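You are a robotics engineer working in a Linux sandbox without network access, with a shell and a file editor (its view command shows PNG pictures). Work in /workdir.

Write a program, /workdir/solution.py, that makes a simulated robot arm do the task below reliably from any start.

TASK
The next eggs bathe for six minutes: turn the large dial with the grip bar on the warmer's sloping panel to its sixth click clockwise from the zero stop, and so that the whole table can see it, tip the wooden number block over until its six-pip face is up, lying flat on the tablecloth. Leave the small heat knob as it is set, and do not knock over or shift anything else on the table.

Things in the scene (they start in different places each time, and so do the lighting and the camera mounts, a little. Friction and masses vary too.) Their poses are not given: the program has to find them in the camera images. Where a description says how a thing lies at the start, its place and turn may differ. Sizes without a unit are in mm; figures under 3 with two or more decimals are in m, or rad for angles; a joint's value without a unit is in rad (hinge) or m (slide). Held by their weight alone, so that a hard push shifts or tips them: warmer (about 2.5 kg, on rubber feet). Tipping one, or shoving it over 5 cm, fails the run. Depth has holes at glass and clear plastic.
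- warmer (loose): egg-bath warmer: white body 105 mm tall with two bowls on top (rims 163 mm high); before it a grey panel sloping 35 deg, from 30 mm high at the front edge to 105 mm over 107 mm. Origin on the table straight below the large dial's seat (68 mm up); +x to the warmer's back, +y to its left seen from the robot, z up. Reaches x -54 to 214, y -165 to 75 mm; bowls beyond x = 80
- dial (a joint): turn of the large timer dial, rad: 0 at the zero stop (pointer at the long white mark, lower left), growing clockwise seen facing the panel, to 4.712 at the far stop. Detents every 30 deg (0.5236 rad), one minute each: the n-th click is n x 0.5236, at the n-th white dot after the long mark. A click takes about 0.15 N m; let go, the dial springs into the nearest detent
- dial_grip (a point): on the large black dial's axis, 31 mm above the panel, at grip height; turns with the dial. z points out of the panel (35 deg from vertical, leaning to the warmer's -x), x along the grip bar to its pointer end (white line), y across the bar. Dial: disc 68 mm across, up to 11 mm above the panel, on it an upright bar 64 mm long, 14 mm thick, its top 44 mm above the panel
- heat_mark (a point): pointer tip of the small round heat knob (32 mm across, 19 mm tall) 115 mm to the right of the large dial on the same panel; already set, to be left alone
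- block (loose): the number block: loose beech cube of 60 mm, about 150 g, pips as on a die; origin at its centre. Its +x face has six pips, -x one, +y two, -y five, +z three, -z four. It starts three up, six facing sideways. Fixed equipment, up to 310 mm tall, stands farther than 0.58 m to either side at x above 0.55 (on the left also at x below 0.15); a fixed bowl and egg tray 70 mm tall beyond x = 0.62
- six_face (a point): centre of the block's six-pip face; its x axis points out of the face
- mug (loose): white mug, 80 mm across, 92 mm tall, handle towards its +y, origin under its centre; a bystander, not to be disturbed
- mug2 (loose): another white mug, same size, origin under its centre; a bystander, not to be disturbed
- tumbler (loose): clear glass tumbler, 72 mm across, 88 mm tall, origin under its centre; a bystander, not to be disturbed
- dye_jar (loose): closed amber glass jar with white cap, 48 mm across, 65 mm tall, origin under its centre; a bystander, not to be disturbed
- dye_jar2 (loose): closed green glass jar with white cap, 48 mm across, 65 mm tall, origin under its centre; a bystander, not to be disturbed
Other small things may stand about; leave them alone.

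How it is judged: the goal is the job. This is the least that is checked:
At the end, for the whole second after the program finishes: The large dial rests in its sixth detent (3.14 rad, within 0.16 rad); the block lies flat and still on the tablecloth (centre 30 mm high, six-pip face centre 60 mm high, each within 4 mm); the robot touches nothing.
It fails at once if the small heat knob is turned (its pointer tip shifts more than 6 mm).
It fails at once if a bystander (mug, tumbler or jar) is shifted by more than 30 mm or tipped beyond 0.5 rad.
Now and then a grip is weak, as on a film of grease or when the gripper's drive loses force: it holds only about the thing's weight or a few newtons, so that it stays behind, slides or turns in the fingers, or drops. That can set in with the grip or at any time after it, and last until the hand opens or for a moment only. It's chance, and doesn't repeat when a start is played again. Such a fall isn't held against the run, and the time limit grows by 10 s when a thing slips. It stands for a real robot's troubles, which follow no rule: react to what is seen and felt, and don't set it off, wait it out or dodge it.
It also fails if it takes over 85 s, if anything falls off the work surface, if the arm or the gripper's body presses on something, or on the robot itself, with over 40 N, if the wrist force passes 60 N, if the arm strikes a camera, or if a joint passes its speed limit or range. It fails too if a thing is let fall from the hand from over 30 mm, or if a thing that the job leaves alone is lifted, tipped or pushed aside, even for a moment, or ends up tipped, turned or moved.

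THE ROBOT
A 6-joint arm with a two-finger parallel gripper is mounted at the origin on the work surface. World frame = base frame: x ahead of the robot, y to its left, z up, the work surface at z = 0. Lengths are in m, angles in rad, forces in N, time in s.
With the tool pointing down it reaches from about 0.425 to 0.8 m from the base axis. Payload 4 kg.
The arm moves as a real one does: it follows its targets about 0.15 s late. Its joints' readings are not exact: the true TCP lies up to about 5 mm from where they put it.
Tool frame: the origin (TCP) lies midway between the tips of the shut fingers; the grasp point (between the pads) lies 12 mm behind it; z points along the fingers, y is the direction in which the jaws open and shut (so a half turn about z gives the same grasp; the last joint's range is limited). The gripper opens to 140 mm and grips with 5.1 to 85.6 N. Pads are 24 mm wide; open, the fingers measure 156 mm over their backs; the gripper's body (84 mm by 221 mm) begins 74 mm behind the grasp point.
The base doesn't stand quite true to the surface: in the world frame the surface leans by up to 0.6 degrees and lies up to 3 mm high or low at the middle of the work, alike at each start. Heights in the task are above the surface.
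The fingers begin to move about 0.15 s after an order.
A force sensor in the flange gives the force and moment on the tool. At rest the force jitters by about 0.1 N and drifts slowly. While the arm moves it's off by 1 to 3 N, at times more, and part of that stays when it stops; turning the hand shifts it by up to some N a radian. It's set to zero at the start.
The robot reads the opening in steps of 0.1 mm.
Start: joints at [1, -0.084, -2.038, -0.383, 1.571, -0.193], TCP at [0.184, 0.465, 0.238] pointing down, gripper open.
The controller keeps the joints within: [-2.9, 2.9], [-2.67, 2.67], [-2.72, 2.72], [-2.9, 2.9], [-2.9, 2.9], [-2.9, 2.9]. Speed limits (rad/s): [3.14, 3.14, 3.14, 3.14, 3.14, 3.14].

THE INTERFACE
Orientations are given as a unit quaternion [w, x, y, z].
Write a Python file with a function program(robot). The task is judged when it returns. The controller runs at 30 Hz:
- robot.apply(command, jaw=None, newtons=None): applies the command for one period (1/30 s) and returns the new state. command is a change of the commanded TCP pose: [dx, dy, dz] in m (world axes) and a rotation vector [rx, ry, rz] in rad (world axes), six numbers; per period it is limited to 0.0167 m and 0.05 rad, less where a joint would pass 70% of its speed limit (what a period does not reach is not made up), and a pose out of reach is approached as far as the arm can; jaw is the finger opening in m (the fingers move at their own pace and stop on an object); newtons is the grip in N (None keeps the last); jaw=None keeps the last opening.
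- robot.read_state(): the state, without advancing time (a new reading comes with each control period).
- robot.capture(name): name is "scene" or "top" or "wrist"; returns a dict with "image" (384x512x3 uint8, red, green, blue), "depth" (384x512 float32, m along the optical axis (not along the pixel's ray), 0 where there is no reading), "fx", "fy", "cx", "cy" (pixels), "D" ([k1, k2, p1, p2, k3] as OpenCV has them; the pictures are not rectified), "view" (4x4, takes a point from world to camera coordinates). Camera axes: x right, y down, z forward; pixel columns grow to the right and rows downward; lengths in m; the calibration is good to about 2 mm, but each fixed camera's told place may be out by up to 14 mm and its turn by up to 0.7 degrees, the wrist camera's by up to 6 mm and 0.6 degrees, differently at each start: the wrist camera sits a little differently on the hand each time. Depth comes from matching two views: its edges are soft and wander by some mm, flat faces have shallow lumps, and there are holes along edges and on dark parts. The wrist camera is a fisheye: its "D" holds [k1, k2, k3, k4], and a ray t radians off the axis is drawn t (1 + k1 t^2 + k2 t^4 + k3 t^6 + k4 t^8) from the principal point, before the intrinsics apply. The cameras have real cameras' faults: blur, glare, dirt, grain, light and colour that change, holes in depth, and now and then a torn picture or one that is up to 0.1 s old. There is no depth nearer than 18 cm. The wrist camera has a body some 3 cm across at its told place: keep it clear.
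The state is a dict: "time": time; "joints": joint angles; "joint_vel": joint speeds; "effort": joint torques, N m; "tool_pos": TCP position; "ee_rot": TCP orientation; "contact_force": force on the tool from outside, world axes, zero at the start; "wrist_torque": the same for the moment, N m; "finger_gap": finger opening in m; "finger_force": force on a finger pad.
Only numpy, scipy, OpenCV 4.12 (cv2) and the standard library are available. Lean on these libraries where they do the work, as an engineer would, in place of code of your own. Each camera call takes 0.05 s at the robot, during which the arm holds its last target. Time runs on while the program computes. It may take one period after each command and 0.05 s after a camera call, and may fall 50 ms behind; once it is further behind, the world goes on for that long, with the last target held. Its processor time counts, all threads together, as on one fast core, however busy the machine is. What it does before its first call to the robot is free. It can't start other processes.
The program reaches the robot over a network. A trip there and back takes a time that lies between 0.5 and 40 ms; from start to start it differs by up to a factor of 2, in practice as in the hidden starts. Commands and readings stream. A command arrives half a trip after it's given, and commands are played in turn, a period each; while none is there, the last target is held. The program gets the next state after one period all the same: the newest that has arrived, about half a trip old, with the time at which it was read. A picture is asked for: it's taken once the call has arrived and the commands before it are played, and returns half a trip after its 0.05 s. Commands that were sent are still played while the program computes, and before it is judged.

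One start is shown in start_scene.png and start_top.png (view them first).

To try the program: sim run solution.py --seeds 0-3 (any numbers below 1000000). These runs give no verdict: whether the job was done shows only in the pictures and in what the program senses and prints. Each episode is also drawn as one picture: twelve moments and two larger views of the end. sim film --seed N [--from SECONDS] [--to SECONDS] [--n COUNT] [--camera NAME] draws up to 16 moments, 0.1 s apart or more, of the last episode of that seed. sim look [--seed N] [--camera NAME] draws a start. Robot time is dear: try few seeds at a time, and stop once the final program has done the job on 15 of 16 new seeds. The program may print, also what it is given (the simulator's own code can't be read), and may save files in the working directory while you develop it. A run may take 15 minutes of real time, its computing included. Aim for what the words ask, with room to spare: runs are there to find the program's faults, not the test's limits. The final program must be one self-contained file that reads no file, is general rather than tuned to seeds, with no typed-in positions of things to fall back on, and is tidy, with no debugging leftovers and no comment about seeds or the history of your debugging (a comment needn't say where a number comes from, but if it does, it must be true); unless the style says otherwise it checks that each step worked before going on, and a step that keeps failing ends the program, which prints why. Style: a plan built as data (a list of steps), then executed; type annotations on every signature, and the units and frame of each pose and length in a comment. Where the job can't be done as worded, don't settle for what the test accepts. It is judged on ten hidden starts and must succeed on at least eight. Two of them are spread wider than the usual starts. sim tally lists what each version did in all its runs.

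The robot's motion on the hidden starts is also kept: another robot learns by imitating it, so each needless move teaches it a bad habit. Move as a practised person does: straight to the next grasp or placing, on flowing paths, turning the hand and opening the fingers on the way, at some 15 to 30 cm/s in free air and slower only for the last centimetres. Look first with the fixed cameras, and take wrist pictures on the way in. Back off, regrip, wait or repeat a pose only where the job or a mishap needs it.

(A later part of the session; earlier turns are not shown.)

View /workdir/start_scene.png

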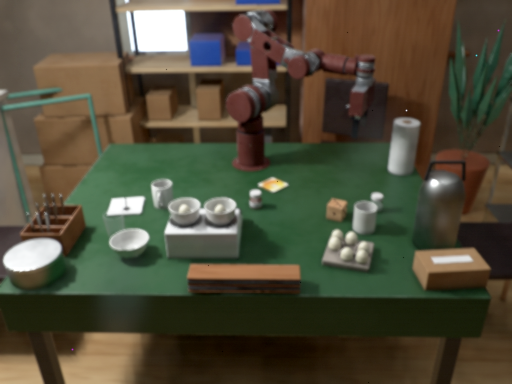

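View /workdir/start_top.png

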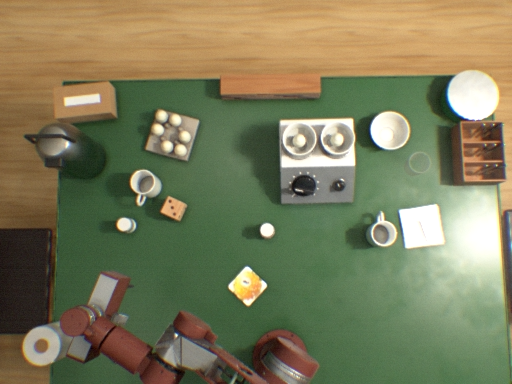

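```bash
cd /workdir && cat -n solution.py | sed -n 1,600p
```

```bash
cd /workdir && cat -n solution.py | sed -n 600,1200p
```

```text
     1	"""Turn the egg warmer's timer dial to its sixth click and tip the number block six-up.
     2	
     3	The top camera finds the warmer, the block and whatever stands in the way. The wrist camera
     4	refines each target on the way in and checks the result on the way out. The job is the list PLAN
     5	at the end of the file.
     6	
     7	Lengths are in m, angles in rad, forces in N and times in s. A pose is a 4x4 matrix that takes
     8	points from its own frame to the world (base) frame, unless a comment names another frame.
     9	"""
    10	from __future__ import annotations
    11	
    12	from contextlib import suppress
    13	from dataclasses import dataclass, field
    14	from itertools import islice, product
    15	from typing import Any, Callable, Iterator, TypeVar
    16	
    17	import cv2
    18	import numpy as np
    19	from numpy.lib.stride_tricks import sliding_window_view
    20	from scipy import ndimage
    21	from scipy.optimize import least_squares, minimize
    22	from scipy.spatial.transform import Rotation
    23	
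    24	Array = np.ndarray
    25	State = dict[str, Any]
    26	Seen = TypeVar("Seen")
    27	X, Y, Z = np.eye(3)
    28	
    29	# ------------------------------------------------------------------ the robot
    30	PERIOD = 1 / 30                                             # s
    31	START_JOINTS = np.array([1, -0.084, -2.038, -0.383, 1.571, -0.193])    # rad, as commanded
    32	JOINT_LOW = np.array([-2.8, -2.6, -2.69, -2.85, 0.3, -2.85])  # rad, short of limits and
    33	JOINT_HIGH = np.array([2.8, 2.6, -0.2, 2.85, 2.8, 2.85])      # singular postures
    34	SHOULDER_HEIGHT = 0.3016                    # m, joint 2 above the base
    35	LINKS = np.array([0.3155, 0.3128, 0.227])   # m, upper arm, forearm and wrist link
    36	WRIST_OFFSET = 0.0957                       # m, wrist centre to the left of the arm's plane
    37	HAND_LENGTH = 0.2605                        # m, wrist centre to TCP
    38	TOOL_AT_ZERO = np.array([[0., -1, 0], [0, 0, -1], [1, 0, 0]])   # tool axes, all joints at 0
    39	PAD_DEPTH = 0.012                           # m, grasp point behind the TCP
    40	WRIST_CAMERA = np.array([0.082, 0, -0.181])  # m, tool frame
    41	
    42	TRAVEL_SPEED = 0.28     # m/s, TCP in free air
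    43	NEAR_SPEED = 0.09       # m/s, with the fingers around a thing
    44	TOUCH_SPEED = 0.02      # m/s, while feeling for the table
    45	TURN_RATE = 1.2         # rad/s, the hand
    46	JOINT_RATE = 1.5        # rad/s, any joint
    47	BLEND = np.hanning(13)[1:-1] / np.hanning(13).sum()     # rounds a path's corners, start and end
    48	BUMP_FORCE = 12.0       # N, ends any move
    49	TOUCH_FORCE = 4.0       # N, the block is on the table
    50	MIN_CLEARANCE = 0.012   # m, between the robot and what it must not touch
    51	GOOD_CLEARANCE = 0.035  # m, more than this is not worth a detour
    52	
    53	# ------------------------------------------------------------------ the things
    54	WARMER_LOW = np.array([-0.054, -0.165])     # m, footprint corners in the warmer's frame
    55	WARMER_HIGH = np.array([0.214, 0.075])
    56	WARMER_TOP = 0.105                          # m above the table
    57	BOWLS_MIDDLE = np.array([0.138, -0.045, 0])  # m, warmer's frame
    58	SEAT_HEIGHT = 0.068                         # m, the dial's seat above the table
    59	PANEL_SLOPE = np.radians(35)
    60	# Panel frame: origin at the dial's seat, x up the slope, y to the left, z out of the panel.
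    61	ZERO_BEARING = np.radians(135)              # the zero mark's direction about the panel's z
    62	CLICK = np.radians(30)
    63	DIAL_GOAL = 6 * CLICK
    64	SKIRT_RADIUS, SKIRT_HEIGHT = 0.039, 0.002   # m, the dark ring under the disc, panel frame
    65	DOT_RADIUS = 0.047                          # m, ring of white dots, panel frame
    66	BAR_TOP, BAR_THICKNESS = 0.044, 0.014       # m, panel frame
    67	BAR_GRIP_HEIGHT = 0.033                     # m, grasp point, panel frame
    68	DIAL_LOOK_JAW, DIAL_JAW = 0.070, 0.046      # m, openings that show the dial and that pass the bar
    69	DIAL_GRIP = 25.0                            # N
    70	
    71	CUBE = 0.060                                # m, the block's edge
    72	PIP_RADIUS, PIP_PITCH = 0.005, 0.016        # m, on a face
    73	FACE_NORMALS = np.array([-X, Y, Z, -Z, -Y, X])      # block's frame, faces with 1 to 6 pips
    74	BLOCK_JAW = 0.095                           # m
    75	BLOCK_GRIP = 20.0                           # N
    76	LIFT = 0.012                                # m, straight up before the block is turned
    77	GLASS_HEIGHT = 0.09                         # m, assumed where the depth has a large hole
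    78	
    79	# Survey frame: world x and y as the top camera has them, z above the table.
    80	MAP_LOW = np.array([0.1, -0.75, 0.0])       # m, survey frame
    81	MAP_SHAPE = (88, 150, 36)                   # cells
    82	MAP_CELL = 0.01                             # m
    83	WORK_AREA = np.array([0.5, 0, 0])           # m, world, middle of the area that is searched
    84	
    85	
    86	class Mishap(Exception):
    87	    """Something did not go as planned; the message says what."""
    88	
    89	
    90	class Fumble(Mishap):
    91	    """A mishap that leaves the hand at or on a thing."""
    92	
    93	
    94	# ================================================================== geometry and kinematics
    95	def turn(axis: Array, angle: Array | float) -> Array:
    96	    """Rotation matrices about a unit axis, one for each angle."""
    97	    vectors = np.asarray(angle)[..., None] * axis
    98	    flat = Rotation.from_rotvec(vectors.reshape(-1, 3)).as_matrix()
    99	    return flat.reshape(*vectors.shape, 3)
   100	
   101	
   102	def make_pose(position: Array, axes: Array) -> Array:
   103	    """Poses from positions (m) and rotation matrices; the two are broadcast together."""
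   104	    pose = np.zeros((*np.broadcast_shapes(np.shape(position)[:-1], axes.shape[:-2]), 4, 4))
   105	    pose[..., :3, :3], pose[..., :3, 3], pose[..., 3, 3] = axes, position, 1
   106	    return pose
   107	
   108	
   109	def moved(pose: Array, offset: Array) -> Array:
   110	    """The pose shifted by an offset (m) in its own frame."""
   111	    return pose @ make_pose(offset, np.eye(3))
   112	
   113	
   114	def transform(pose: Array, points: Array) -> Array:
   115	    """Points (m) of the pose's frame, in the pose's parent frame."""
   116	    return points @ np.swapaxes(pose[..., :3, :3], -1, -2) + pose[..., None, :3, 3]
   117	
   118	
   119	def difference(start: Array, end: Array) -> Array:
   120	    """Shift (m) and rotation vector (rad) from pose to pose, world axes."""
   121	    spin = Rotation.from_matrix(end[..., :3, :3] @ np.swapaxes(start[..., :3, :3], -1, -2))
   122	    return np.concatenate([end[..., :3, 3] - start[..., :3, 3], spin.as_rotvec()], -1)
   123	
   124	
   125	def arm_plane(joints: Array) -> Array:
   126	    """Elbow, joint 4 and wrist centre as (reach, height) in the arm's plane, m: (N, 3, 2)."""
   127	    pitch = np.cumsum(joints[:, 1:4] * [1, -1, 1], 1)
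   128	    links = np.stack([np.sin(pitch), np.cos(pitch)], -1) * LINKS[:, None]
   129	    return np.cumsum(links, 1) + [0, SHOULDER_HEIGHT]
   130	
   131	
   132	def tool_poses(joints: Array) -> Array:
   133	    """TCP poses for rows of joint angles."""
   134	    base, pitch = turn(Z, joints[:, 0]), joints[:, 1:4] @ [1, -1, 1]
   135	    axes = base @ turn(Y, pitch) @ turn(Z, joints[:, 4]) @ turn(-Y, joints[:, 5]) @ TOOL_AT_ZERO
   136	    wrist = np.insert(arm_plane(joints)[:, 2], 1, WRIST_OFFSET, axis=1)
   137	    return make_pose(np.einsum("nij,nj->ni", base, wrist) + HAND_LENGTH * axes[:, :, 2], axes)
   138	
   139	
   140	def joint_angles(poses: Array) -> Array:
   141	    """Elbow-up joint angles for TCP poses; out of reach, the elbow is straight (off limits)."""
   142	    wrist = poses[:, :3, 3] - HAND_LENGTH * poses[:, :3, 2]
   143	    reach = np.sqrt(np.maximum(wrist[:, 0] ** 2 + wrist[:, 1] ** 2 - WRIST_OFFSET ** 2, 0))
   144	    q1 = np.arctan2(wrist[:, 1], wrist[:, 0]) - np.arctan2(WRIST_OFFSET, reach)
   145	    axes = turn(Z, -q1) @ poses[:, :3, :3]
   146	    q5 = np.arccos(np.clip(-axes[:, 1, 2], -1, 1))
   147	    q6 = np.arctan2(-axes[:, 1, 0], -axes[:, 1, 1])
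   148	    pitch = np.arctan2(-axes[:, 2, 2], axes[:, 0, 2])
   149	    upper, fore, last = LINKS
   150	    out, up = reach - last * np.sin(pitch), wrist[:, 2] - SHOULDER_HEIGHT - last * np.cos(pitch)
   151	    bend = np.arccos(np.clip((out**2 + up**2 - upper**2 - fore**2) / (2 * upper * fore), -1, 1))
   152	    q2 = np.arctan2(out, up) - np.arctan2(fore * np.sin(bend), upper + fore * np.cos(bend))
   153	    return np.stack([q1, q2, -bend, pitch - q2 - bend, q5, q6], 1)
   154	
   155	
   156	def timed_path(start: Array, legs: list[tuple[Array, float]]) -> Array:
   157	    """Joint angles for each period of one smooth move along legs of (waypoints, TCP m/s)."""
   158	    joints = np.vstack([start] + [waypoints for waypoints, _ in legs])
   159	    speeds = np.concatenate([np.full(len(waypoints), speed) for waypoints, speed in legs])
   160	    poses = tool_poses(joints)
   161	    steps = difference(poses[:-1], poses[1:])
   162	    durations = np.max([np.linalg.norm(steps[:, :3], axis=1) / speeds,
   163	                        np.linalg.norm(steps[:, 3:], axis=1) / TURN_RATE,
   164	                        np.abs(np.diff(joints, axis=0)).max(1) / JOINT_RATE], 0)
   165	    times = np.r_[0, np.cumsum(durations + 1e-6)]
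   166	    run_up = len(BLEND) // 2 * PERIOD
   167	    ticks = np.arange(-run_up + PERIOD, times[-1] + run_up + PERIOD, PERIOD)
   168	    path = np.stack([np.interp(ticks, times, column) for column in joints.T], 1)
   169	    return ndimage.convolve1d(path, BLEND, axis=0, mode="nearest")
   170	
   171	
   172	# ================================================================== the arm
   173	class Arm:
   174	    """Plays paths, keeps track of the commanded pose and tells contact from sensor error."""
   175	
   176	    def __init__(self, robot: Any) -> None:
   177	        self.robot = robot
   178	        self.state: State = robot.read_state()
   179	        self.target = tool_poses(START_JOINTS[None])[0]     # commanded TCP pose
   180	        # The force sensor's error is fitted as a constant in tool axes plus one in world axes.
   181	        self.gram, self.moment = 0.02 * np.eye(6), np.zeros(6)
   182	
   183	    @property
   184	    def joints(self) -> Array:
   185	        """Commanded joint angles."""
   186	        return joint_angles(self.target[None])[0]
   187	
   188	    @property
   189	    def pose(self) -> Array:
   190	        """Measured TCP pose."""
   191	        axes = Rotation.from_quat(self.state["ee_rot"], scalar_first=True).as_matrix()
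   192	        return make_pose(self.state["tool_pos"], axes)
   193	
   194	    @property
   195	    def force(self) -> Array:
   196	        """Contact force on the tool, N, world axes."""
   197	        error = self.error_basis() @ np.linalg.solve(self.gram, self.moment)
   198	        return self.state["contact_force"] - error
   199	
   200	    def error_basis(self) -> Array:
   201	        """Takes the six fitted constants to the sensor's error in world axes."""
   202	        return np.hstack([self.pose[:3, :3], np.eye(3)])
   203	
   204	    def command(self, pose: Array, jaw: float | None = None, grip: float | None = None) -> None:
   205	        """Commands a TCP pose and a finger opening (m) for one period."""
   206	        self.state = self.robot.apply(difference(self.target, pose), jaw=jaw, newtons=grip)
   207	        self.target = pose
   208	
   209	    def yield_to_contact(self) -> None:
   210	        """Takes the target back to where the arm is, so that it stops pressing."""
   211	        lead = difference(self.pose, self.target)
   212	        periods = 2 + int(max(np.linalg.norm(lead[:3]) / 0.014, np.linalg.norm(lead[3:]) / 0.04))
   213	        for pose in tool_poses(np.linspace(self.joints, self.state["joints"], periods + 1)[1:]):
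   214	            self.command(pose)
   215	
   216	    def move(self, legs: list[tuple[Array, float]], jaw: float, guarded: bool = True) -> None:
   217	        """Moves the empty hand along legs of (joint waypoints, TCP m/s) while the fingers go to
   218	        the opening jaw (m). A guarded move starts in free air and stops on a bump."""
   219	        for pose in tool_poses(timed_path(self.joints, legs)):
   220	            self.command(pose, jaw)
   221	            if guarded:
   222	                self.guard(BUMP_FORCE, "the hand bumped into something")
   223	                basis = self.error_basis()
   224	                self.gram += basis.T @ basis
   225	                self.moment += basis.T @ self.state["contact_force"]
   226	
   227	    def guard(self, limit: float, complaint: str) -> None:
   228	        """Stops pressing and gives up the move if the contact force passes the limit (N)."""
   229	        if np.linalg.norm(self.force) > limit:
   230	            self.yield_to_contact()
   231	            raise Fumble(complaint)
   232	
   233	    def hold(self, until: Callable[[], bool], timeout: float, jaw: float | None = None,
   234	             grip: float | None = None) -> bool:
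   235	        """Holds the pose until the condition is met; False if it is not within the timeout."""
   236	        for _ in range(round(timeout / PERIOD)):
   237	            self.command(self.target, jaw, grip)
   238	            if until():
   239	                return True
   240	        return False
   241	
   242	    def is_at_target(self, tolerance: float) -> bool:
   243	        """Whether the TCP and the wrist are both within the tolerance (m) of their targets."""
   244	        ends = np.array([[0, 0, 0], -HAND_LENGTH * Z])
   245	        errors = transform(self.pose, ends) - transform(self.target, ends)
   246	        return np.linalg.norm(errors, axis=1).max() < tolerance
   247	
   248	    def settle(self) -> None:
   249	        """Lets the arm catch up. If it stays well off, the controller has cut a command short,
   250	        and the measured pose is the true target."""
   251	        if not (self.hold(lambda: self.is_at_target(0.0025), 0.3)
   252	                or self.hold(lambda: self.is_at_target(0.006), 0.3)):
   253	            self.target = self.pose
   254	
   255	    def holds(self, width: float) -> bool:
   256	        """Whether the fingers stand where a thing of this width (m), even askew, stops them."""
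   257	        return -0.004 < self.state["finger_gap"] - width < 0.012
   258	
   259	    def grasp(self, width: float, grip: float) -> None:
   260	        """Shuts the fingers on a thing of the given width (m)."""
   261	        self.hold(lambda: self.holds(width) and self.state["finger_force"] > 0.6 * grip,
   262	                  1.0, 0.0, grip)
   263	        if not self.holds(width):
< truncated lines 264-352 >
...g.inv(view.pose) @ tool, probes)
   353	    red, green, _ = cv2.split(np.log(view.image.astype(np.float32) + 20))
   354	    cloth = cv2.GaussianBlur(green - 0.4 * red, (0, 0), 0.7)
   355	
   356	    def mismatch(shift_mm: Array) -> Array:
   357	        points = probes - 0.001 * shift_mm[..., None, :]
   358	        pixels = cv2.fisheye.projectPoints(points.reshape(-1, 1, 3), np.zeros(3), np.zeros(3),
   359	                                           view.camera.matrix, view.camera.distortion)[0]
   360	        values = ndimage.map_coordinates(cloth, pixels[:, 0, ::-1].T, order=1)
   361	        outside, inside = np.split(values.reshape(points.shape[:-1]), 2, -1)
   362	        return np.tanh((inside - outside) / 0.25).mean(-1)
   363	
   364	    sideways = np.arange(-7.5, 8, 1.5)      # mm, camera frame
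   365	    grid = np.array(list(product(sideways, sideways, (-4, 0, 4))))
   366	    simplex = grid[mismatch(grid).argmin()] + np.eye(4, 3)
   367	    fit = minimize(mismatch, simplex[-1], method="Nelder-Mead",
   368	                   options={"initial_simplex": simplex, "xatol": 0.1, "fatol": 0.01})
   369	    return 0.001 * fit.x if fit.fun < -0.35 else np.zeros(3)
   370	
   371	
   372	# ================================================================== seeing the dial
   373	@dataclass
   374	class Dial:
   375	    panel: Array    # pose of the panel frame
   376	    angle: float    # rad, clockwise from the zero stop
   377	
   378	
   379	def find_panel(view: View, table: Array) -> Array:
   380	    """Pose of the panel frame, from the warmer's shape in the top camera's depth."""
   381	    points = view.points[view.valid]
   382	    points = points[(points[:, 0] > 0.3) & (np.abs(points[:, 1]) < 0.55)]
   383	    heights = height_above(table, points)                          # m above the table
   384	    bowls = points[(heights > 0.125) & (heights < 0.18), :2]       # m, world
   385	    if len(bowls) < 200:
   386	        raise Mishap("the warmer is not in sight")
   387	    bowls = bowls[np.linalg.norm(bowls - np.median(bowls, 0), axis=1) < 0.15]
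   388	    across = np.linalg.eigh(np.cov(bowls.T))[1][:, 0]
   389	    yaw = np.arctan(across[1] / across[0])
   390	    origin = bowls.mean(0) - (turn(Z, yaw) @ BOWLS_MIDDLE)[:2]
   391	    near = np.flatnonzero(np.linalg.norm(points[:, :2] - bowls.mean(0), axis=1) < 0.25)[::3]
   392	
   393	    def residuals(place: Array) -> Array:
   394	        local = (points[near, :2] - place[:2]) @ turn(Z, place[2])[:2, :2]
   395	        inset = np.minimum(local - WARMER_LOW, WARMER_HIGH - local).min(1)
   396	        roof = np.clip(SEAT_HEIGHT + np.tan(PANEL_SLOPE) * local[:, 0], 0, WARMER_TOP)
   397	        return np.minimum(heights[near], WARMER_TOP) - roof * np.clip(inset / 0.008 + 0.5, 0, 1)
   398	
   399	    x, y, yaw = least_squares(residuals, [*origin, yaw], loss="soft_l1", f_scale=0.005,
   400	                              max_nfev=15).x
   401	    seat = np.array([x, y, table @ [x, y, 1] + SEAT_HEIGHT])
   402	    return make_pose(seat, turn(Z, yaw) @ turn(Y, -PANEL_SLOPE))
   403	
   404	
   405	def refine_panel(view: View, panel: Array) -> Array:
   406	    """The panel frame laid onto the panel's face as a close view's depth has it."""
   407	    points = view.points[::2, ::2][view.valid[::2, ::2]]
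   408	    points = points[np.linalg.norm(points - panel[:3, 3], axis=1) < 0.2]
   409	    for _ in range(2):
   410	        local = transform(np.linalg.inv(panel), points)
   411	        middle, reach = [0, -0.045, 0], [0.05, 0.11, 0.035]     # m, panel frame
   412	        on_face = np.all(np.abs(local - middle) < reach, axis=1)
   413	        a, b, c = fit_plane(local[on_face])
   414	        if np.hypot(a, b) > 0.2:
   415	            raise Mishap("the panel does not slope as it should")
   416	        normal = panel[:3, :3] @ [-a, -b, 1] / np.linalg.norm([a, b, 1])
   417	        left = np.cross(normal, Z) / np.linalg.norm(np.cross(normal, Z))
   418	        panel = make_pose(panel[:3, 3] + c * panel[:3, 2],
   419	                          np.c_[np.cross(left, normal), left, normal])
   420	    return panel
   421	
   422	
   423	def polar(radius: Array | float, bearing: Array | float) -> Array:
   424	    """Points (m) in a plane."""
   425	    return np.stack([radius * np.cos(bearing), radius * np.sin(bearing)], -1)
   426	
   427	
   428	def contrast(view: View, frame: Array, light: Array, dark: Array, search: int) -> Array:
   429	    """How much lighter (-1 to 1) the light points are than their dark partners (m, in the frame's
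   430	    xy plane), for each shift of up to search mm; the last two axes are the y and x shifts."""
   431	    half = 55       # mm, one to a pixel
   432	    patch = view.patch(view.brightness, frame, half + search, 0.001)
   433	    shifted = sliding_window_view(cv2.GaussianBlur(patch, (0, 0), 0.7), (2 * search + 1,) * 2)
   434	    a, b = (np.round(points * 1000).astype(int) + half for points in (light, dark))
   435	    step = shifted[a[..., 1], a[..., 0]] - shifted[b[..., 1], b[..., 0]]
   436	    return np.tanh(step / 0.3).mean(-3)
   437	
   438	
   439	def read_dial(view: View, panel: Array, search: int, least: float) -> Dial:
   440	    """Centres the panel frame on the dial, within search mm, and reads the white pointer.
   441	    Both must show with at least the given contrast (0 to 1)."""
   442	    rim = np.linspace(0, 2 * np.pi, 60, endpoint=False)
   443	    dots = np.repeat(ZERO_BEARING - CLICK * np.arange(10), 2)
   444	    score = contrast(view, moved(panel, Z * SKIRT_HEIGHT), polar(SKIRT_RADIUS + 0.002, rim),
   445	                     polar(SKIRT_RADIUS - 0.002, rim), search)
   446	    score += contrast(view, panel, polar(DOT_RADIUS, dots),
   447	                      polar(DOT_RADIUS, dots + np.tile([0.13, -0.13], 10)), search)
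   448	    if score.max() < 1.5 * least:
   449	        raise Mishap("the dial is not in sight")
   450	    row, column = ndimage.center_of_mass(np.maximum(score - 0.85 * score.max(), 0))
   451	    panel = moved(panel, 0.001 * np.array([column - search, row - search, 0]))
   452	
   453	    angles = np.radians(np.arange(-10, 281, 2))
   454	    bearings = (ZERO_BEARING - angles)[:, None]
   455	    line = polar(np.repeat(np.linspace(0.009, 0.028, 8), 2), bearings)     # m, panel frame
   456	    beside = line + polar(np.tile([0.0045, -0.0045], 8), bearings + np.pi / 2)
   457	    match = contrast(view, moved(panel, Z * BAR_TOP), line, beside, 2).max((1, 2))
   458	    if match.max() < least:
   459	        raise Mishap("the dial's pointer cannot be read")
   460	    peak = (np.abs(angles - angles[match.argmax()]) < CLICK) * (match - 0.8 * match.max())
   461	    return Dial(panel, float(np.average(angles, weights=np.maximum(peak, 0))))
   462	
   463	
   464	# ================================================================== seeing the block
   465	FACE_STEP, FACE_HALF, FACE_SEARCH = 0.0015, 17, 4       # m a pixel, pixels, pixels
   466	LEGIBLE = 0.7                                           # least match of a face's pips
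   467	SIX_HINT = 0.45 * np.eye(6)[5]                          # a match that only breaks ties
   468	
   469	
   470	def pip_patterns() -> list[list[Array]]:
   471	    """For one to six pips, how a face looks: as it is, and turned by a quarter."""
   472	    corners = [(-1, -1), (1, 1), (-1, 1), (1, -1)]
   473	    layouts = [[(0, 0)], corners[:2], corners[:2] + [(0, 0)], corners, corners + [(0, 0)],
   474	               corners + [(-1, 0), (1, 0)]]
   475	    grid = FACE_STEP * (np.indices((2 * FACE_HALF + 1,) * 2).T - FACE_HALF)
   476	    patterns = []
   477	    for layout in layouts:
   478	        distance = np.linalg.norm(grid[:, :, None] - PIP_PITCH * np.array(layout), axis=-1).min(-1)
   479	        face = cv2.GaussianBlur((distance < PIP_RADIUS).astype(np.float32), (0, 0), 1.0)
   480	        patterns.append([face, np.rot90(face).copy()])
   481	    return patterns
   482	
   483	
   484	PIP_PATTERNS = pip_patterns()
   485	CUBE_TURNS = Rotation.create_group("O").as_matrix()
   486	
   487	
   488	@dataclass
   489	class Block:
   490	    pose: Array                         # at its centre, z up, x and y out of two side faces
   491	    faces: list[tuple[Array, Array]]    # outward normal (world) and match to 1 to 6 pips, as seen
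   492	
   493	    def six_directions(self) -> list[Array]:
   494	        """The directions (world) in which the six may face, the likeliest first."""
   495	        axes = self.pose[:3, :3] @ CUBE_TURNS
   496	        normals = axes @ FACE_NORMALS.T
   497	        support = np.zeros(len(axes))
   498	        for normal, match in self.faces:
   499	            support += match[(normal @ normals).argmax(1)] ** 2
   500	        directions: list[Array] = []
   501	        for index in np.argsort(-support):
   502	            six = axes[index, :, 0]
   503	            if support[index] > support.max() - 0.15 and all(six @ d < 0.5 for d in directions):
   504	                directions.append(six)
   505	        return directions
   506	
   507	
   508	def match_face(view: View, face: Array) -> tuple[Array, Array]:
   509	    """A face's match (0 to 1) to each of the 6 x 2 pip patterns, and the best one's centre (m,
   510	    face's frame). A face cut off by the picture's edge or lost in glare matches nothing."""
   511	    patch = view.patch(view.brightness, face, FACE_HALF + FACE_SEARCH, FACE_STEP)
   512	    spots = cv2.morphologyEx(cv2.GaussianBlur(patch, (0, 0), 0.8), cv2.MORPH_BLACKHAT,
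   513	                             np.ones((11, 11), np.uint8))
   514	    inner = (slice(2 * FACE_SEARCH, -2 * FACE_SEARCH),) * 2
   515	    if patch[inner].min() == 0 or spots[inner].max() < 0.11:
   516	        return np.zeros((6, 2)), np.zeros(3)
   517	    maps = np.array([[cv2.matchTemplate(spots, pattern, cv2.TM_CCOEFF_NORMED)
   518	                      for pattern in patterns] for patterns in PIP_PATTERNS])
   519	    *_, row, column = np.unravel_index(maps.argmax(), maps.shape)
   520	    centre = FACE_STEP * np.array([column - FACE_SEARCH, row - FACE_SEARCH, 0])
   521	    return np.maximum(maps.max((2, 3)), 0), centre
   522	
   523	
   524	def read_faces(view: View, pose: Array, least: float) -> Block:
   525	    """The block at this pose, with the faces whose pips match at least that well (0 to 1)."""
   526	    block = Block(pose, [])
   527	    for axes in [np.eye(3), *(turn(Z, np.arange(4) * np.pi / 2) @ turn(Y, np.pi / 2))]:
   528	        face = moved(pose @ make_pose(np.zeros(3), axes), Z * CUBE / 2)
   529	        sight = view.pose[:3, 3] - face[:3, 3]
   530	        pixels_across = view.camera.matrix[0, 0] * CUBE * (sight @ face[:3, 2]) / (sight @ sight)
   531	        match = match_face(view, face)[0] if pixels_across > 8 else np.zeros((6, 2))
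   532	        if match.max() > least:
   533	            block.faces.append((face[:3, 2], match.max(1)))
   534	        if match[2].max() == match.max() > LEGIBLE:
   535	            # The three's pips run from -x-y to +x+y of the block, which tells the six's axis.
   536	            block.faces += [(sign * face[:3, match[2].argmax()], SIX_HINT) for sign in (1, -1)]
   537	    return block
   538	
   539	
   540	def square_tops(view: View, table: Array, around: Array,
   541	                radius: float) -> Iterator[tuple[Array, float]]:
   542	    """Flat tops of about the block's height and size within radius (m) of a point (m, world):
   543	    the pose of each and the error of its size (m)."""
   544	    level = view.valid & (np.abs(height_above(table, view.points) - CUBE + 0.002) < 0.012)
   545	    near = cv2.magnitude(*cv2.split(view.points[..., :2] - around[:2])) < radius + CUBE
   546	    mask = cv2.medianBlur((level & near).astype(np.uint8), 5)
   547	    _, labels, stats, _ = cv2.connectedComponentsWithStats(mask, connectivity=4)
   548	    yaws = turn(Z, np.radians(np.arange(0, 90, 3)))
   549	    for label in np.flatnonzero(stats[:, cv2.CC_STAT_AREA] > 80)[1:]:
   550	        points = view.points[(labels == label) & level]
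   551	        # The tightest square around the patch, stray points at its edges left out.
   552	        low, high = np.percentile(points[::1 + len(points) // 800] @ yaws, (3, 97), axis=1)
   553	        best = (high - low)[:, :2].sum(1).argmin()
   554	        x, y, _ = yaws[best] @ (low + high)[best] / 2
   555	        error = np.abs((high - low)[best, :2] - 0.95 * CUBE).max()
   556	        if error < 0.02:
   557	            yield make_pose(np.array([x, y, table @ [x, y, 1] + CUBE]), yaws[best]), error
   558	
   559	
   560	def find_block(view: View, around: Array, radius: float) -> Block:
   561	    """The block within radius (m) of a point (m, world), told by its top face: by the pips or,
   562	    where they are not legible, by a close fit in size."""
   563	    table = find_table(view, around, radius + 0.2)
   564	    options = []
   565	    for outline, error in square_tops(view, table, around, radius):
   566	        options.append((LEGIBLE * (1.05 - 10 * error), outline))
   567	        for yaw in np.radians(np.arange(-18, 19, 3)):
   568	            face = outline @ make_pose(np.zeros(3), turn(Z, yaw))
   569	            match, centre = match_face(view, face)
   570	            options.append((match.max() - 0.1 * abs(yaw), moved(face, centre)))
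   571	    score, top = max(options, key=lambda option: option[0], default=(0, None))
   572	    if score < LEGIBLE:
   573	        raise Mishap("the block is not in sight")
   574	    return read_faces(view, moved(top, -Z * CUBE / 2), 0.8 * LEGIBLE)
   575	
   576	
   577	def track_block(view: View, expected: Array) -> Block:
   578	    """The block near its expected pose, from its sides if the top face does not show."""
   579	    try:
   580	        return find_block(view, expected[:3, 3], 0.04)
   581	    except Mishap:
   582	        table = find_table(view, expected[:3, 3], 0.25)
   583	    points = view.points[view.valid]
   584	    points = points[np.linalg.norm(points - expected[:3, 3], axis=1) < CUBE + 0.01]
   585	    points = points[height_above(table, points) > 0.012]
   586	    if len(points) < 100:
   587	        raise Mishap("the block is not in sight")
   588	
   589	    def pose_at(change: Array) -> Array:
   590	        x, y = expected[:2, 3] + change[:2]
   591	        return make_pose(np.array([x, y, table @ [x, y, 1] + CUBE / 2]),
   592	                         turn(Z, change[2]) @ expected[:3, :3])
   593	
   594	    def residuals(change: Array) -> Array:
   595	        local = transform(np.linalg.inv(pose_at(change)), points[::1 + len(points) // 400])
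   596	        return np.r_[np.abs(local).max(1) - CUBE / 2, change * [0.3, 0.3, 0.05]]
   597	
   598	    fit = least_squares(residuals, np.zeros(3), loss="cauchy", f_scale=0.003, max_nfev=20)
   599	    block = read_faces(view, pose_at(fit.x), LEGIBLE)
   600	    if not block.faces:
```

```text
   600	    if not block.faces:
   601	        raise Mishap("the block is not in sight")
   602	    return block
   603	
   604	
   605	# ================================================================== what stands in the way
   606	def hand_spheres() -> Array:
   607	    """The gripper's body, the wrist camera and the wrist as (x, y, z, radius), m, tool frame."""
   608	    body = [(x, y, z, 0.0) for x in (-0.042, 0, 0.042) for y in np.linspace(-0.11, 0.11, 9)
   609	            for z in (-0.086, -0.125, -0.17) if x or abs(y) > 0.1 or z > -0.1]
   610	    return np.array(body + [(*WRIST_CAMERA, 0.025), (0, 0, -0.21, 0.045), (0, 0, -0.27, 0.045)])
   611	
   612	
   613	HAND_SPHERES = hand_spheres()
   614	
   615	
   616	class Surroundings:
   617	    """Distances to everything on the table but the block, and where the cloth is bare."""
   618	
   619	    def __init__(self, view: View, table: Array, block: Array) -> None:
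   620	        self.offset = np.zeros(3)       # m, world minus survey frame
   621	        # Pixels' points in the survey frame (m), without the block and the robot.
   622	        points = np.dstack([view.points[..., :2], height_above(table, view.points)])
   623	        reach = np.abs(transform(np.linalg.inv(block), view.points)[..., :2]).max(-1)
   624	        others = ~ndimage.binary_dilation(view.valid & (reach < 0.6 * CUBE), iterations=3)
   625	        robot = view.valid & (points[..., 2] > 0.2) & (np.abs(points[..., 1]) < 0.58)
   626	        others &= ~ndimage.binary_dilation(robot, iterations=4)
   627	        solid = others & view.valid & (points[..., 2] > 0.02)
   628	        heights = self.height_map(points[solid])
   629	
   630	        # Glass stands where its hole in the depth covers both its top and its foot.
   631	        holes = ndimage.binary_opening(others & ~view.valid, iterations=2)
   632	        holes = ndimage.binary_fill_holes(ndimage.binary_closing(holes, iterations=4))
   633	        eye, rays = view.pose[:3, 3], view.camera.rays[holes] @ view.pose[:3, :3].T
   634	        top, foot = (self.height_map(eye + rays * (z - eye[2]) / rays[:, 2:]) > -0.5
   635	                     for z in (GLASS_HEIGHT, 0))
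   636	        heights = np.where(top & ndimage.binary_dilation(foot), np.maximum(heights, GLASS_HEIGHT),
   637	                           heights)
   638	
   639	        # Thin rims read too low, so each small thing counts a little taller than its peak.
   640	        things, count = ndimage.label(heights > 0)
   641	        peaks = ndimage.maximum(heights, things, np.arange(count + 1))[things]
   642	        heights = np.where((things > 0) & (peaks < WARMER_TOP), peaks + 0.005, heights)
   643	        free = np.arange(MAP_SHAPE[2]) * MAP_CELL > heights[..., None] + MAP_CELL / 2
   644	        self.distance = MAP_CELL * ndimage.distance_transform_edt(free)
   645	
   646	        # Flat things such as a napkin show only by being paler than the cloth.
   647	        red = cv2.GaussianBlur(view.image[..., 0], (0, 0), 1.0)
   648	        pale = cv2.subtract(red, cv2.medianBlur(red, 101)) > 25
   649	        bare = (heights < 0) & (self.height_map(points[pale & others & view.valid]) < -0.5)
   650	        self.cloth = MAP_CELL * ndimage.distance_transform_edt(bare)
   651	
   652	    @staticmethod
   653	    def height_map(points: Array) -> Array:
   654	        """The highest of the points (m, survey frame) in each cell, or -1 if there is none."""
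   655	        cells = np.round((points - MAP_LOW)[:, :2] / MAP_CELL).astype(int)
   656	        inside = np.all((cells >= 0) & (cells < MAP_SHAPE[:2]), axis=1)
   657	        heights = np.full(MAP_SHAPE[:2], -1.0)
   658	        np.maximum.at(heights, tuple(cells[inside].T), points[inside, 2])
   659	        return heights
   660	
   661	    def look_up(self, grid: Array, points: Array) -> Array:
   662	        """One of the maps' values (m) at points (m, world)."""
   663	        cells = np.moveaxis((points - self.offset - MAP_LOW) / MAP_CELL, -1, 0)
   664	        return ndimage.map_coordinates(grid, cells[:grid.ndim], order=1, mode="nearest")
   665	
   666	    def cloth_margin(self, blocks: Array) -> Array:
   667	        """Bare cloth around the block in each of these poses, m; about 0 if it is on a thing."""
   668	        outline = CUBE / 2 * np.array(list(product((-1, 0, 1), (-1, 0, 1), (0,))))
   669	        return self.look_up(self.cloth, transform(blocks, outline)).min(-1)
   670	
   671	    def clearance(self, joints: Array, jaw: float | None, block: Array | None = None) -> Array:
   672	        """For rows of joint angles, the least gap (m) to things, the table and the robot itself;
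   673	        negative off the joints' range. The fingers count if their opening (m) is given, and the
   674	        block if its pose is."""
   675	        fingers = [] if jaw is None else [(0, side * jaw / 2, z, 0.014) for side in (1, -1)
   676	                                          for z in (-0.008, -0.03, -0.055)]
   677	        spheres = np.vstack([HAND_SPHERES, *fingers])           # m, tool frame
   678	        elbow, fourth, wrist = np.moveaxis(arm_plane(joints), 1, 0)
   679	        housings = ((fourth, 0), (fourth, WRIST_OFFSET), ((fourth + wrist) / 2, WRIST_OFFSET))
   680	        arm = np.stack([np.insert(point, 1, left, axis=1) for point, left in housings], 1)
   681	        arm = arm @ turn(Z, -joints[:, 0])      # m, world
   682	        centres = np.hstack([arm, transform(tool_poses(joints), spheres[:, :3])])
   683	        radii = np.r_[0.055, 0.055, 0.045, spheres[:, 3]]       # m
   684	        gaps = self.look_up(self.distance, centres)
   685	        above_table = slice(len(radii) - len(fingers))
   686	        gaps[:, above_table] = np.minimum(gaps, centres[..., 2] - self.offset[2])[:, above_table]
   687	        if block is not None:
   688	            outside = np.abs(transform(np.linalg.inv(block), centres)) - CUBE / 2
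   689	            gaps = np.minimum(gaps, np.linalg.norm(np.maximum(outside, 0), axis=-1))
   690	        # The robot against itself, less the two parts' radii (m).
   691	        to_column = np.hypot(fourth[:, 0], np.maximum(fourth[:, 1] - SHOULDER_HEIGHT, 0)) - 0.11
   692	        to_elbow = np.linalg.norm(wrist - elbow, axis=1) - 0.115
   693	        in_range = np.all((joints > JOINT_LOW) & (joints < JOINT_HIGH), axis=1)
   694	        return np.where(in_range, np.min([(gaps - radii).min(1), to_column, to_elbow], 0), -1.0)
   695	
   696	
   697	# ================================================================== planning
   698	@dataclass
   699	class Job:
   700	    """The robot and all that is known of the table."""
   701	    arm: Arm
   702	    top: Camera
   703	    wrist: Camera
   704	    around: Surroundings = field(init=False)
   705	    dial: Dial = field(init=False)
   706	    block: Block = field(init=False)
   707	    block_handled: bool = False     # touched since it was last seen
   708	
   709	
   710	@dataclass
   711	class Grasp:
   712	    """One grasp as joint waypoints: from the viewpoint in, the work while holding, and out."""
   713	    way_in: Array
   714	    work: Array
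   715	    way_out: Array
   716	    cost: float
   717	
   718	
   719	def crowding(clearance: Array | float) -> Array:
   720	    """The cost of a clearance (m), on a par with radians of needless turning."""
   721	    return np.where(clearance < MIN_CLEARANCE, np.inf,
   722	                    40 * np.maximum(GOOD_CLEARANCE - clearance, 0))
   723	
   724	
   725	def backing_out(pose: Array, distance: float, upright: Array = np.zeros(3)) -> Array:
   726	    """Joint waypoints from a TCP pose back along the fingers by distance (m), while the hand
   727	    swings about the grasp point by the rotation vector upright (rad, world axes)."""
   728	    share = np.linspace(0, 1, 8)
   729	    grasp_point = moved(pose, -Z * PAD_DEPTH)[:3, 3]
   730	    swung = make_pose(grasp_point, turn(upright, share) @ pose[:3, :3])
   731	    return joint_angles(moved(swung, (PAD_DEPTH - distance * share)[:, None] * Z))
   732	
   733	
   734	def way_out_from(job: Job, pose: Array) -> Array | None:
   735	    """The straightest clear way back from a TCP pose to a viewpoint, as joint waypoints."""
   736	    outward = pose[:3, 3] * [1, 1, 0] / np.linalg.norm(pose[:2, 3])
   737	    for swing in np.radians([0, 10, 20, 30, 40]):
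   738	        way = backing_out(pose, 0.07, swing * np.cross(Z, outward))
   739	        room = job.around.clearance(way, None)
   740	        if room.min() >= max(min(room[0], MIN_CLEARANCE), 0):
   741	            return way
   742	    return None
   743	
   744	
   745	def plan_dial(job: Job) -> Grasp:
   746	    """The grasp that takes the dial furthest to its goal. Close to the base the arm has no room
   747	    to point straight down the dial's axis, so the hand may lean along the bar and, if that is
   748	    not enough, sit a little askew across it."""
   749	    dial, options = job.dial, []
   750	    step = np.copysign(CLICK / 4, dial.angle - DIAL_GOAL)
   751	    angles = np.r_[dial.angle, np.arange(DIAL_GOAL, dial.angle, step)[::-1]]
   752	    stops = np.arange(len(angles) - 1, 1, -4)       # the detents on the way
   753	    for lean, skew, flip in product(np.radians([0, 10, -10, 20, -20, 30, -30, 40]),
   754	                                    np.radians([0, 8, -8, 16, -16]), (0, np.pi)):
   755	        grip = turn(Y, lean) @ turn(X, skew) @ turn(Z, flip) @ turn(X, np.pi)
   756	        axes = turn(Z, ZERO_BEARING - angles) @ grip
   757	        poses = moved(dial.panel @ make_pose(Z * BAR_GRIP_HEIGHT, axes), Z * PAD_DEPTH)
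   758	        joints = joint_angles(poses)
   759	        room = np.minimum.accumulate(job.around.clearance(joints, None, job.block.pose))
   760	        for stop in stops[room[stops] >= MIN_CLEARANCE]:
   761	            cost = (10 * abs(DIAL_GOAL - angles[stop]) + 2 * abs(lean) + 10 * abs(skew)
   762	                    + crowding(room[stop]) / 2 + 0.6 * np.abs(joints[0] - job.arm.joints).max())
   763	            options.append((cost, poses[[0, stop]], joints[:stop + 1]))
   764	    for cost, ends, joints in sorted(options, key=lambda option: option[0]):
   765	        way_in, way_out = (way_out_from(job, pose) for pose in ends)
   766	        if way_in is not None and way_out is not None:
   767	            return Grasp(way_in[::-1], joints, way_out, cost)
   768	    raise Mishap("the arm has no clear grasp on the dial")
   769	
   770	
   771	def block_grips(centre: Array, side: Array, tip: bool) -> Iterator[tuple[Array, float]]:
   772	    """TCP poses on the block at centre (m, world), each with its cost: the jaws lie across a
   773	    side (world direction) and the hand leans towards it. A grip towards that side's upper edge
   774	    holds less surely, but keeps the hand higher before and after tipping."""
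   775	    across = np.cross(Z, side)
   776	    leans = np.radians([45, 35, 55, 25, 65, 17, 10] if tip else [0, 20, -20])
   777	    for off_centre, lean, flip in product((0, 0.015), leans, (1, -1)):      # m, rad, sign
   778	        axes = turn(across, lean) @ np.c_[flip * side, -flip * across, -Z]
   779	        grip = moved(make_pose(centre + off_centre * (side * tip + Z), axes), Z * PAD_DEPTH)
   780	        yield grip, 1.5 * abs(lean - leans[0]) + 60 * off_centre
   781	
   782	
   783	def carrying(centre: Array, roll: Array, yaw: Array, shift: Array, share: Array) -> Array:
   784	    """The block's motion (4x4, world frame) a share (0 to 1) of the way through a low carry from
   785	    centre (m) that rolls it (rotation vector, rad), then yaws it (rad) and shifts it (m)."""
   786	    lift = LIFT * (1 + 1.25 * np.sin(np.pi * share))
   787	    position = centre + share[..., None] * shift + lift[..., None] * Z
   788	    return moved(make_pose(position, turn(Z, share * yaw) @ turn(roll, share)), -centre)
   789	
   790	
   791	def tipping_cost(job: Job, six: Array, motions: Array) -> Array:
   792	    """How cramped it would be to tip the side six (world direction) up, for each of the motions
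   793	    (4x4, world frame) that the block might be given first."""
   794	    centre = job.block.pose[:3, 3]
   795	    tipped = moved(make_pose(centre, turn(np.cross(six, Z), np.pi / 2)), -centre)
   796	    costs = []
   797	    for grip, cost in islice(block_grips(centre, six, True), 4):
   798	        poses = motions[:, None] @ [moved(grip, -0.08 * Z), grip, tipped @ grip]
   799	        room = job.around.clearance(joint_angles(poses.reshape(-1, 4, 4)), BLOCK_JAW)
   800	        costs.append(cost + 2 * crowding(room.reshape(-1, 3).min(1)))
   801	    return np.minimum(np.min(costs, 0), 10)
   802	
   803	
   804	def plan_carry(job: Job, side: Array, tip: bool, six: Array | None = None) -> Grasp | None:
   805	    """The cheapest clear way to grip the block across a side (world direction) and set it on
   806	    bare cloth. With tip, that side comes up; with six, the place suits tipping that side next."""
   807	    block, around = job.block.pose, job.around
   808	    centre, roll = block[:3, 3], np.cross(side, Z) * np.pi / 2 * tip
   809	    steps = np.arange(-3, 4) * (0.04 if tip else 0.06)      # m
   810	    places = np.array(list(product(steps, steps, [0], np.radians(np.arange(-120, 121, 20)))))
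   811	    shifts, yaws = places[:, :3], places[:, 3]              # m and rad, world axes
   812	    motions = make_pose(-LIFT * Z, np.eye(3)) @ carrying(centre, roll, yaws, shifts, np.array(1.0))
   813	    margins = around.cloth_margin(make_pose(centre + shifts, turn(Z, yaws) @ block[:3, :3]))
   814	    place_costs = np.where(margins > 0.006, 8 * np.linalg.norm(shifts, axis=1) + 0.6 * np.abs(yaws)
   815	                           + 40 * np.maximum(0.018 - margins, 0), np.inf)
   816	    if six is not None:
   817	        place_costs += tipping_cost(job, six, motions)
   818	
   819	    options, best = [], np.inf
   820	    for grip, cost in block_grips(centre, side, tip):
   821	        way_in = backing_out(grip, 0.08)[::-1]
   822	        cost += (crowding(around.clearance(way_in, BLOCK_JAW).min())
   823	                 + 0.5 * np.abs(way_in[0] - job.arm.joints).max())
   824	        worthwhile = np.flatnonzero(cost + place_costs < best + 1.5)
   825	        if len(worthwhile):
   826	            ends = joint_angles(motions[worthwhile] @ grip)
   827	            costs = cost + place_costs[worthwhile] + crowding(around.clearance(ends, BLOCK_JAW))
   828	            best = min(best, costs.min())
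   829	            options += [(c, grip, way_in, i) for c, i in zip(costs, worthwhile) if np.isfinite(c)]
   830	    for cost, grip, way_in, i in sorted(options, key=lambda option: option[0]):
   831	        carry = carrying(centre, roll, yaws[i], shifts[i], np.linspace(0, 1, 19))
   832	        held, end = transform(carry, centre[None])[:, 0], motions[i] @ grip
   833	        work = joint_angles(np.vstack([carry @ grip, end[None]]))
< truncated lines 235-275 >
...loat) -> Array:
   875	    """Joint waypoints to the goal joints, arching over whatever is in the way."""
   876	    share, options = np.linspace(0, 1, 30), []
   877	    for way in arched_paths(np.linspace(job.arm.joints, goal, len(share))):
   878	        room = job.around.clearance(way, jaw, job.block.pose)
   879	        from_ends = np.minimum(room[0] + 0.2 * share, room[-1] + 0.2 * (1 - share))
   880	        shortfall = (np.minimum(GOOD_CLEARANCE, from_ends) - room).max()
   881	        if shortfall < 0.005:
   882	            return way[1:]
   883	        if room.min() > min(room[0], room[-1], MIN_CLEARANCE) - 0.003:
   884	            options.append((shortfall, way))
   885	    if not options:
   886	        raise Mishap("the arm has no clear path")
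   887	    return min(options, key=lambda option: option[0])[1][1:]
   888	
   889	
   890	# ================================================================== looking and approaching
   891	def glance_at_block(job: Job) -> None:
   892	    """While the six is in doubt, notes any of the block's faces that the wrist camera shows."""
   893	    if len(job.block.six_directions()) == 1:
   894	        return
   895	    view = job.wrist.look()
   896	    try:
   897	        job.block.faces += track_block(view, job.block.pose).faces
   898	    except Mishap:
   899	        if job.around.offset.any():     # no depth at the picture's rim, but the place is known
   900	            shifts = 0.007 * np.array(list(product((0, 1, -1), (0, 1, -1), (0,))))     # m
   901	            nearby = moved(job.block.pose, shifts)
   902	            job.block.faces += max((read_faces(view, pose, LEGIBLE).faces for pose in nearby),
   903	                                   key=lambda faces: sum(match.max() ** 4 for _, match in faces))
   904	
   905	
   906	def change_angle(job: Job) -> None:
   907	    """Swings the hand to look at the same spot from another side, if there is room."""
   908	    arm = job.arm
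   909	    jaw = arm.state["finger_gap"]
   910	    ahead = moved(arm.target, 0.07 * Z)     # TCP pose at the spot
   911	    for axis in (X, -X, Y, -Y):
   912	        way = np.linspace(arm.joints, backing_out(ahead, 0.11, 0.4 * ahead[:3, :3] @ axis)[-1], 6)
   913	        if job.around.clearance(way[1:], jaw, job.block.pose).min() >= MIN_CLEARANCE:
   914	            arm.move([(way, TRAVEL_SPEED)], jaw)
   915	            arm.settle()
   916	            return
   917	
   918	
   919	def observe(job: Job, read: Callable[[View], Seen]) -> Seen:
   920	    """Reads a wrist picture; if two in a row are spoilt, a third from a changed angle."""
   921	    job.arm.settle()
   922	    for _ in range(2):
   923	        with suppress(Mishap):
   924	            return read(job.wrist.look())
   925	    change_angle(job)
   926	    return read(job.wrist.look())
   927	
   928	
   929	def look_at_dial(job: Job) -> None:
   930	    """Measures the dial from close by; the first time, this also corrects the survey."""
   931	    before = job.dial
   932	    job.dial = observe(job, lambda view: read_dial(view, refine_panel(view, before.panel),
   933	                                                   search=35, least=0.25))
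   934	    if not job.around.offset.any():
   935	        job.around.offset = (job.dial.panel - before.panel)[:3, 3] * [1, 1, 0]
   936	        job.block.pose[:3, 3] += job.around.offset
   937	    glance_at_block(job)
   938	
   939	
   940	def look_at_block(job: Job) -> None:
   941	    """Measures the block, untouched since it was last seen, from close by."""
   942	    before = job.block
   943	    job.block = observe(job, lambda view: track_block(view, before.pose))
   944	    job.block.faces += [(normal, 0.7 * match) for normal, match in before.faces]
   945	    job.around.offset += (job.block.pose - before.pose)[:3, 3]
   946	    job.around.offset[2] = job.block.pose[2, 3] - CUBE / 2
   947	    if len(job.block.six_directions()) > 1:
   948	        change_angle(job)
   949	        glance_at_block(job)
   950	
   951	
   952	def block_from_above(job: Job, around: Array, radius: float) -> Block:
   953	    """The block within radius (m) of a point (m, world), by the top camera."""
   954	    block = find_block(job.top.look(), around - job.around.offset, radius)
   955	    block.pose[:3, 3] = block.pose[:3, 3] * [1, 1, 0] + job.around.offset + Z * CUBE / 2
   956	    return block
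   957	
   958	
   959	def search_for_block(job: Job) -> None:
   960	    """Finds the block anew after handling it: from the wrist, else from above, and if the arm
   961	    hides it, from above with the arm out of the way."""
   962	    job.arm.settle()
   963	    ahead = moved(job.arm.target, 0.08 * Z)[:3, 3]      # m, world, where the hand has just been
   964	    known = job.block.faces
   965	    for look in (lambda: find_block(job.wrist.look(), ahead, 0.15),
   966	                 lambda: block_from_above(job, ahead, 0.3),
   967	                 lambda: observe(job, lambda view: find_block(view, ahead, 0.3))):
   968	        with suppress(Mishap):
   969	            job.block = look()
   970	            break
   971	    else:
   972	        job.arm.move([(plan_travel(job, START_JOINTS, BLOCK_JAW), TRAVEL_SPEED)], BLOCK_JAW)
   973	        job.block = block_from_above(job, WORK_AREA, 0.7)
   974	    job.block.faces += known
   975	    if len(job.block.six_directions()) > 1:
   976	        with suppress(Mishap):
   977	            job.block.faces += block_from_above(job, job.block.pose[:3, 3], 0.04).faces
   978	    job.block_handled = False
   979	
   980	
   981	def approach(job: Job, plan: Callable[[Job], Grasp], look: Callable[[Job], None],
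   982	             fault: Callable[[Job], str | None], jaws: tuple[float, float]) -> Grasp | None:
   983	    """Travels to a grasp's viewpoint, corrects the grasp by what is seen there and goes in,
   984	    unless the close look shows no fault left. The jaws are the openings (m) for looking and for
   985	    going in."""
   986	    arm, grasp = job.arm, plan(job)
   987	    for _ in range(3):
   988	        arm.move([(plan_travel(job, grasp.way_in[0], jaws[0]), TRAVEL_SPEED)], jaws[0])
   989	        look(job)
   990	        if fault(job) is None:
   991	            return None
   992	        grasp = plan(job)
   993	        error = difference(arm.target, tool_poses(grasp.way_in)[0])     # m and rad, world axes
   994	        if np.linalg.norm(error[:3]) < 0.06 and np.linalg.norm(error[3:]) < 0.5:
   995	            lead_in = np.linspace(arm.joints, grasp.way_in[3], 5)[1:]
   996	            arm.move([(lead_in, TRAVEL_SPEED / 2), (grasp.way_in[4:], NEAR_SPEED)], jaws[1])
   997	            return grasp
   998	    raise Mishap("no viewpoint leads on to a grasp")
   999	
  1000	
  1001	def withdraw(arm: Arm, way_out: Array, jaw: float) -> None:
  1002	    """Lets go, opening to jaw (m), and backs out along joint waypoints."""
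  1003	    arm.release(jaw)
  1004	    offset = np.linspace(arm.joints - way_out[0], 0, len(way_out))
  1005	    arm.move([((way_out + offset)[1:], 0.7 * TRAVEL_SPEED)], jaw, guarded=False)
  1006	
  1007	
  1008	def back_off(job: Job) -> None:
  1009	    """Frees the hand after a fumble."""
  1010	    way_out = way_out_from(job, job.arm.target)
  1011	    if way_out is None:
  1012	        rise = np.outer([0, 0.02, 0.04], Z)     # m, world axes
  1013	        way_out = joint_angles(make_pose(rise, np.eye(3)) @ job.arm.target)
  1014	    jaw = BLOCK_JAW if job.block_handled else DIAL_LOOK_JAW
  1015	    withdraw(job.arm, way_out, max(jaw, job.arm.state["finger_gap"]))
  1016	
  1017	
  1018	# ================================================================== the steps
  1019	def survey(job: Job) -> None:
  1020	    """Finds everything from the start pose."""
  1021	    job.wrist.shift = np.zeros(3)
  1022	    job.wrist.shift = calibrate_wrist(job.wrist.look(), job.arm.pose, job.arm.state["finger_gap"])
  1023	    first, second = job.top.look(), job.top.look()
  1024	    depth = np.where(first.valid & second.valid, (first.depth + second.depth) / 2,
  1025	                     np.maximum(first.depth, second.depth))
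  1026	    view = View(job.top, cv2.addWeighted(first.image, 0.5, second.image, 0.5, 0), depth, first.pose)
  1027	    table = find_table(view, WORK_AREA, 0.6)
  1028	    job.dial = read_dial(view, find_panel(view, table), search=12, least=0.03)
  1029	    job.block = find_block(view, WORK_AREA, 0.7)
  1030	    job.around = Surroundings(view, table, job.block.pose)
  1031	    job.dial.panel[2, 3], job.block.pose[2, 3] = SEAT_HEIGHT, CUBE / 2
  1032	    glance_at_block(job)
  1033	
  1034	
  1035	def check_survey(job: Job) -> str | None:
  1036	    """What is implausible in the survey, if anything."""
  1037	    for name, pose in (("dial", job.dial.panel), ("block", job.block.pose)):
  1038	        if not 0.33 < np.linalg.norm(pose[:2, 3]) < 0.88:       # m from the base's axis
  1039	            return f"the {name} seems to be out of reach"
  1040	    return None
  1041	
  1042	
  1043	def turn_bar(arm: Arm, grasp: Grasp) -> None:
  1044	    """Turns the held bar, giving way to forces so as to find the dial's true axis."""
  1045	    give = np.zeros(3)                                  # m, world axes
  1046	    softness = np.array([0.0004, 0.0008, 0.0003])       # m/s per N, tool axes
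  1047	    path = tool_poses(timed_path(arm.joints, [(grasp.work[1:], NEAR_SPEED)]))
  1048	    for pose in [*path, *[path[-1]] * 3]:
  1049	        push = arm.force @ pose[:3, :3]
  1050	        give += pose[:3, :3] @ (softness * (push - np.clip(push, -1.5, 1.5))) * PERIOD
  1051	        arm.command(make_pose(pose[:3, 3] + give, pose[:3, :3]))
  1052	        arm.guard(2 * BUMP_FORCE, "the dial binds")
  1053	
  1054	
  1055	def dial_fault(job: Job) -> str | None:
  1056	    """What is wrong with the dial as last seen, if anything."""
  1057	    if abs(job.dial.angle - DIAL_GOAL) > 0.25 * CLICK:
  1058	        return f"the dial stands at click {job.dial.angle / CLICK:.1f}"
  1059	    return None
  1060	
  1061	
  1062	def set_dial(job: Job) -> None:
  1063	    """Grips the bar, turns it towards the sixth click and lets go."""
  1064	    grasp = approach(job, plan_dial, look_at_dial, dial_fault, (DIAL_LOOK_JAW, DIAL_JAW))
  1065	    if grasp is not None:
  1066	        job.arm.grasp(BAR_THICKNESS, DIAL_GRIP)
  1067	        turn_bar(job.arm, grasp)
  1068	        withdraw(job.arm, grasp.way_out, DIAL_LOOK_JAW)
  1069	
  1070	
  1071	def check_dial(job: Job) -> str | None:
  1072	    """Reads the dial again."""
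  1073	    look_at_dial(job)
  1074	    return dial_fault(job)
  1075	
  1076	
  1077	def carry_block(arm: Arm, grasp: Grasp) -> None:
  1078	    """Carries the held block and lowers it until the table bears it."""
  1079	    landing = tool_poses(grasp.work[-1:])[0]
  1080	    feeling = np.outer([0.004, -0.007], Z)      # m, world: from just above it to just below
  1081	    last = joint_angles(make_pose(landing[:3, 3] + feeling, landing[:3, :3]))
  1082	    legs = [(grasp.work[:1], NEAR_SPEED), (grasp.work[1:-1], 0.7 * TRAVEL_SPEED),
  1083	            (last[:1], NEAR_SPEED / 2), (last[1:], TOUCH_SPEED)]
  1084	    in_air = arm.force[2]       # N, upward force before the set-down
  1085	    for pose in tool_poses(timed_path(arm.joints, legs)):
  1086	        arm.command(pose)
  1087	        if not arm.holds(CUBE):
  1088	            raise Fumble("the block slipped out of the fingers")
  1089	        to_go = difference(pose, landing)
  1090	        if np.linalg.norm(to_go[3:]) > 0.1 or np.linalg.norm(to_go[:3]) > LIFT:
  1091	            in_air += 0.15 * (arm.force[2] - in_air)
  1092	        elif arm.force[2] - in_air > TOUCH_FORCE:
  1093	            arm.yield_to_contact()
  1094	            return
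  1095	        arm.guard(BUMP_FORCE, "the block met something on the way")
  1096	
  1097	
  1098	def block_fault(job: Job) -> str | None:
  1099	    """What is wrong with the block as last seen, if anything."""
  1100	    if any(six[2] < 0.5 for six in job.block.six_directions()):
  1101	        return "the six is not up"
  1102	    if job.around.cloth_margin(job.block.pose) < 0.002:
  1103	        return "the block is not on bare cloth"
  1104	    return None
  1105	
  1106	
  1107	def tip_block(job: Job) -> None:
  1108	    """Grips the block, rolls it a quarter turn, sets it down and lets go."""
  1109	    if job.block_handled:       # its whereabouts are unknown: the check has to find it first
  1110	        return
  1111	    grasp = approach(job, plan_block, look_at_block, block_fault, (BLOCK_JAW, BLOCK_JAW))
  1112	    if grasp is not None:
  1113	        start, end = tool_poses(grasp.work[[0, -1]])[:, :3, :3]
  1114	        six = end @ start.T @ job.block.six_directions()[0]
  1115	        job.block_handled, job.block.faces = True, []
  1116	        job.arm.grasp(CUBE, BLOCK_GRIP)
  1117	        carry_block(job.arm, grasp)
  1118	        if six[2] < 0.5:        # a weak hint for the next grasp; a six on top has to be seen
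  1119	            job.block.faces = [(six, SIX_HINT)]
  1120	        withdraw(job.arm, grasp.way_out, BLOCK_JAW)
  1121	
  1122	
  1123	def check_block(job: Job) -> str | None:
  1124	    """Looks how the block lies now."""
  1125	    search_for_block(job)
  1126	    return block_fault(job)
  1127	
  1128	
  1129	@dataclass(frozen=True)
  1130	class Step:
  1131	    name: str
  1132	    action: Callable[[Job], None]
  1133	    check: Callable[[Job], str | None]      # what is still wrong after the action, if anything
  1134	    tries: int
  1135	
  1136	
  1137	PLAN = [
  1138	    Step("survey the table", survey, check_survey, 3),
  1139	    Step("set the dial to six minutes", set_dial, check_dial, 4),
  1140	    Step("tip the block six-up", tip_block, check_block, 6),
  1141	]
  1142	
  1143	
  1144	def run_step(job: Job, step: Step) -> bool:
  1145	    """Tries a step until its check passes, and prints what went wrong each time it does not."""
  1146	    def report(news: object) -> None:
  1147	        print(f"{job.arm.state['time']:.1f} s, {step.name}: {news}")
  1148	
  1149	    for _ in range(step.tries):
  1150	        try:
  1151	            try:
  1152	                step.action(job)
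  1153	            except Fumble as fumble:
  1154	                report(fumble)
  1155	                back_off(job)
  1156	            fault = step.check(job)
  1157	        except Mishap as mishap:
  1158	            fault = str(mishap)
  1159	        report(fault or "done")
  1160	        if fault is None:
  1161	            return True
  1162	    return False
  1163	
  1164	
  1165	def program(robot: Any) -> None:
  1166	    """Executes the plan."""
  1167	    job = Job(Arm(robot), Camera(robot, "top"), Camera(robot, "wrist"))
  1168	    for step in PLAN:
  1169	        if not run_step(job, step):
  1170	            print(f"Stopped: could not {step.name} in {step.tries} tries.")
  1171	            return
```

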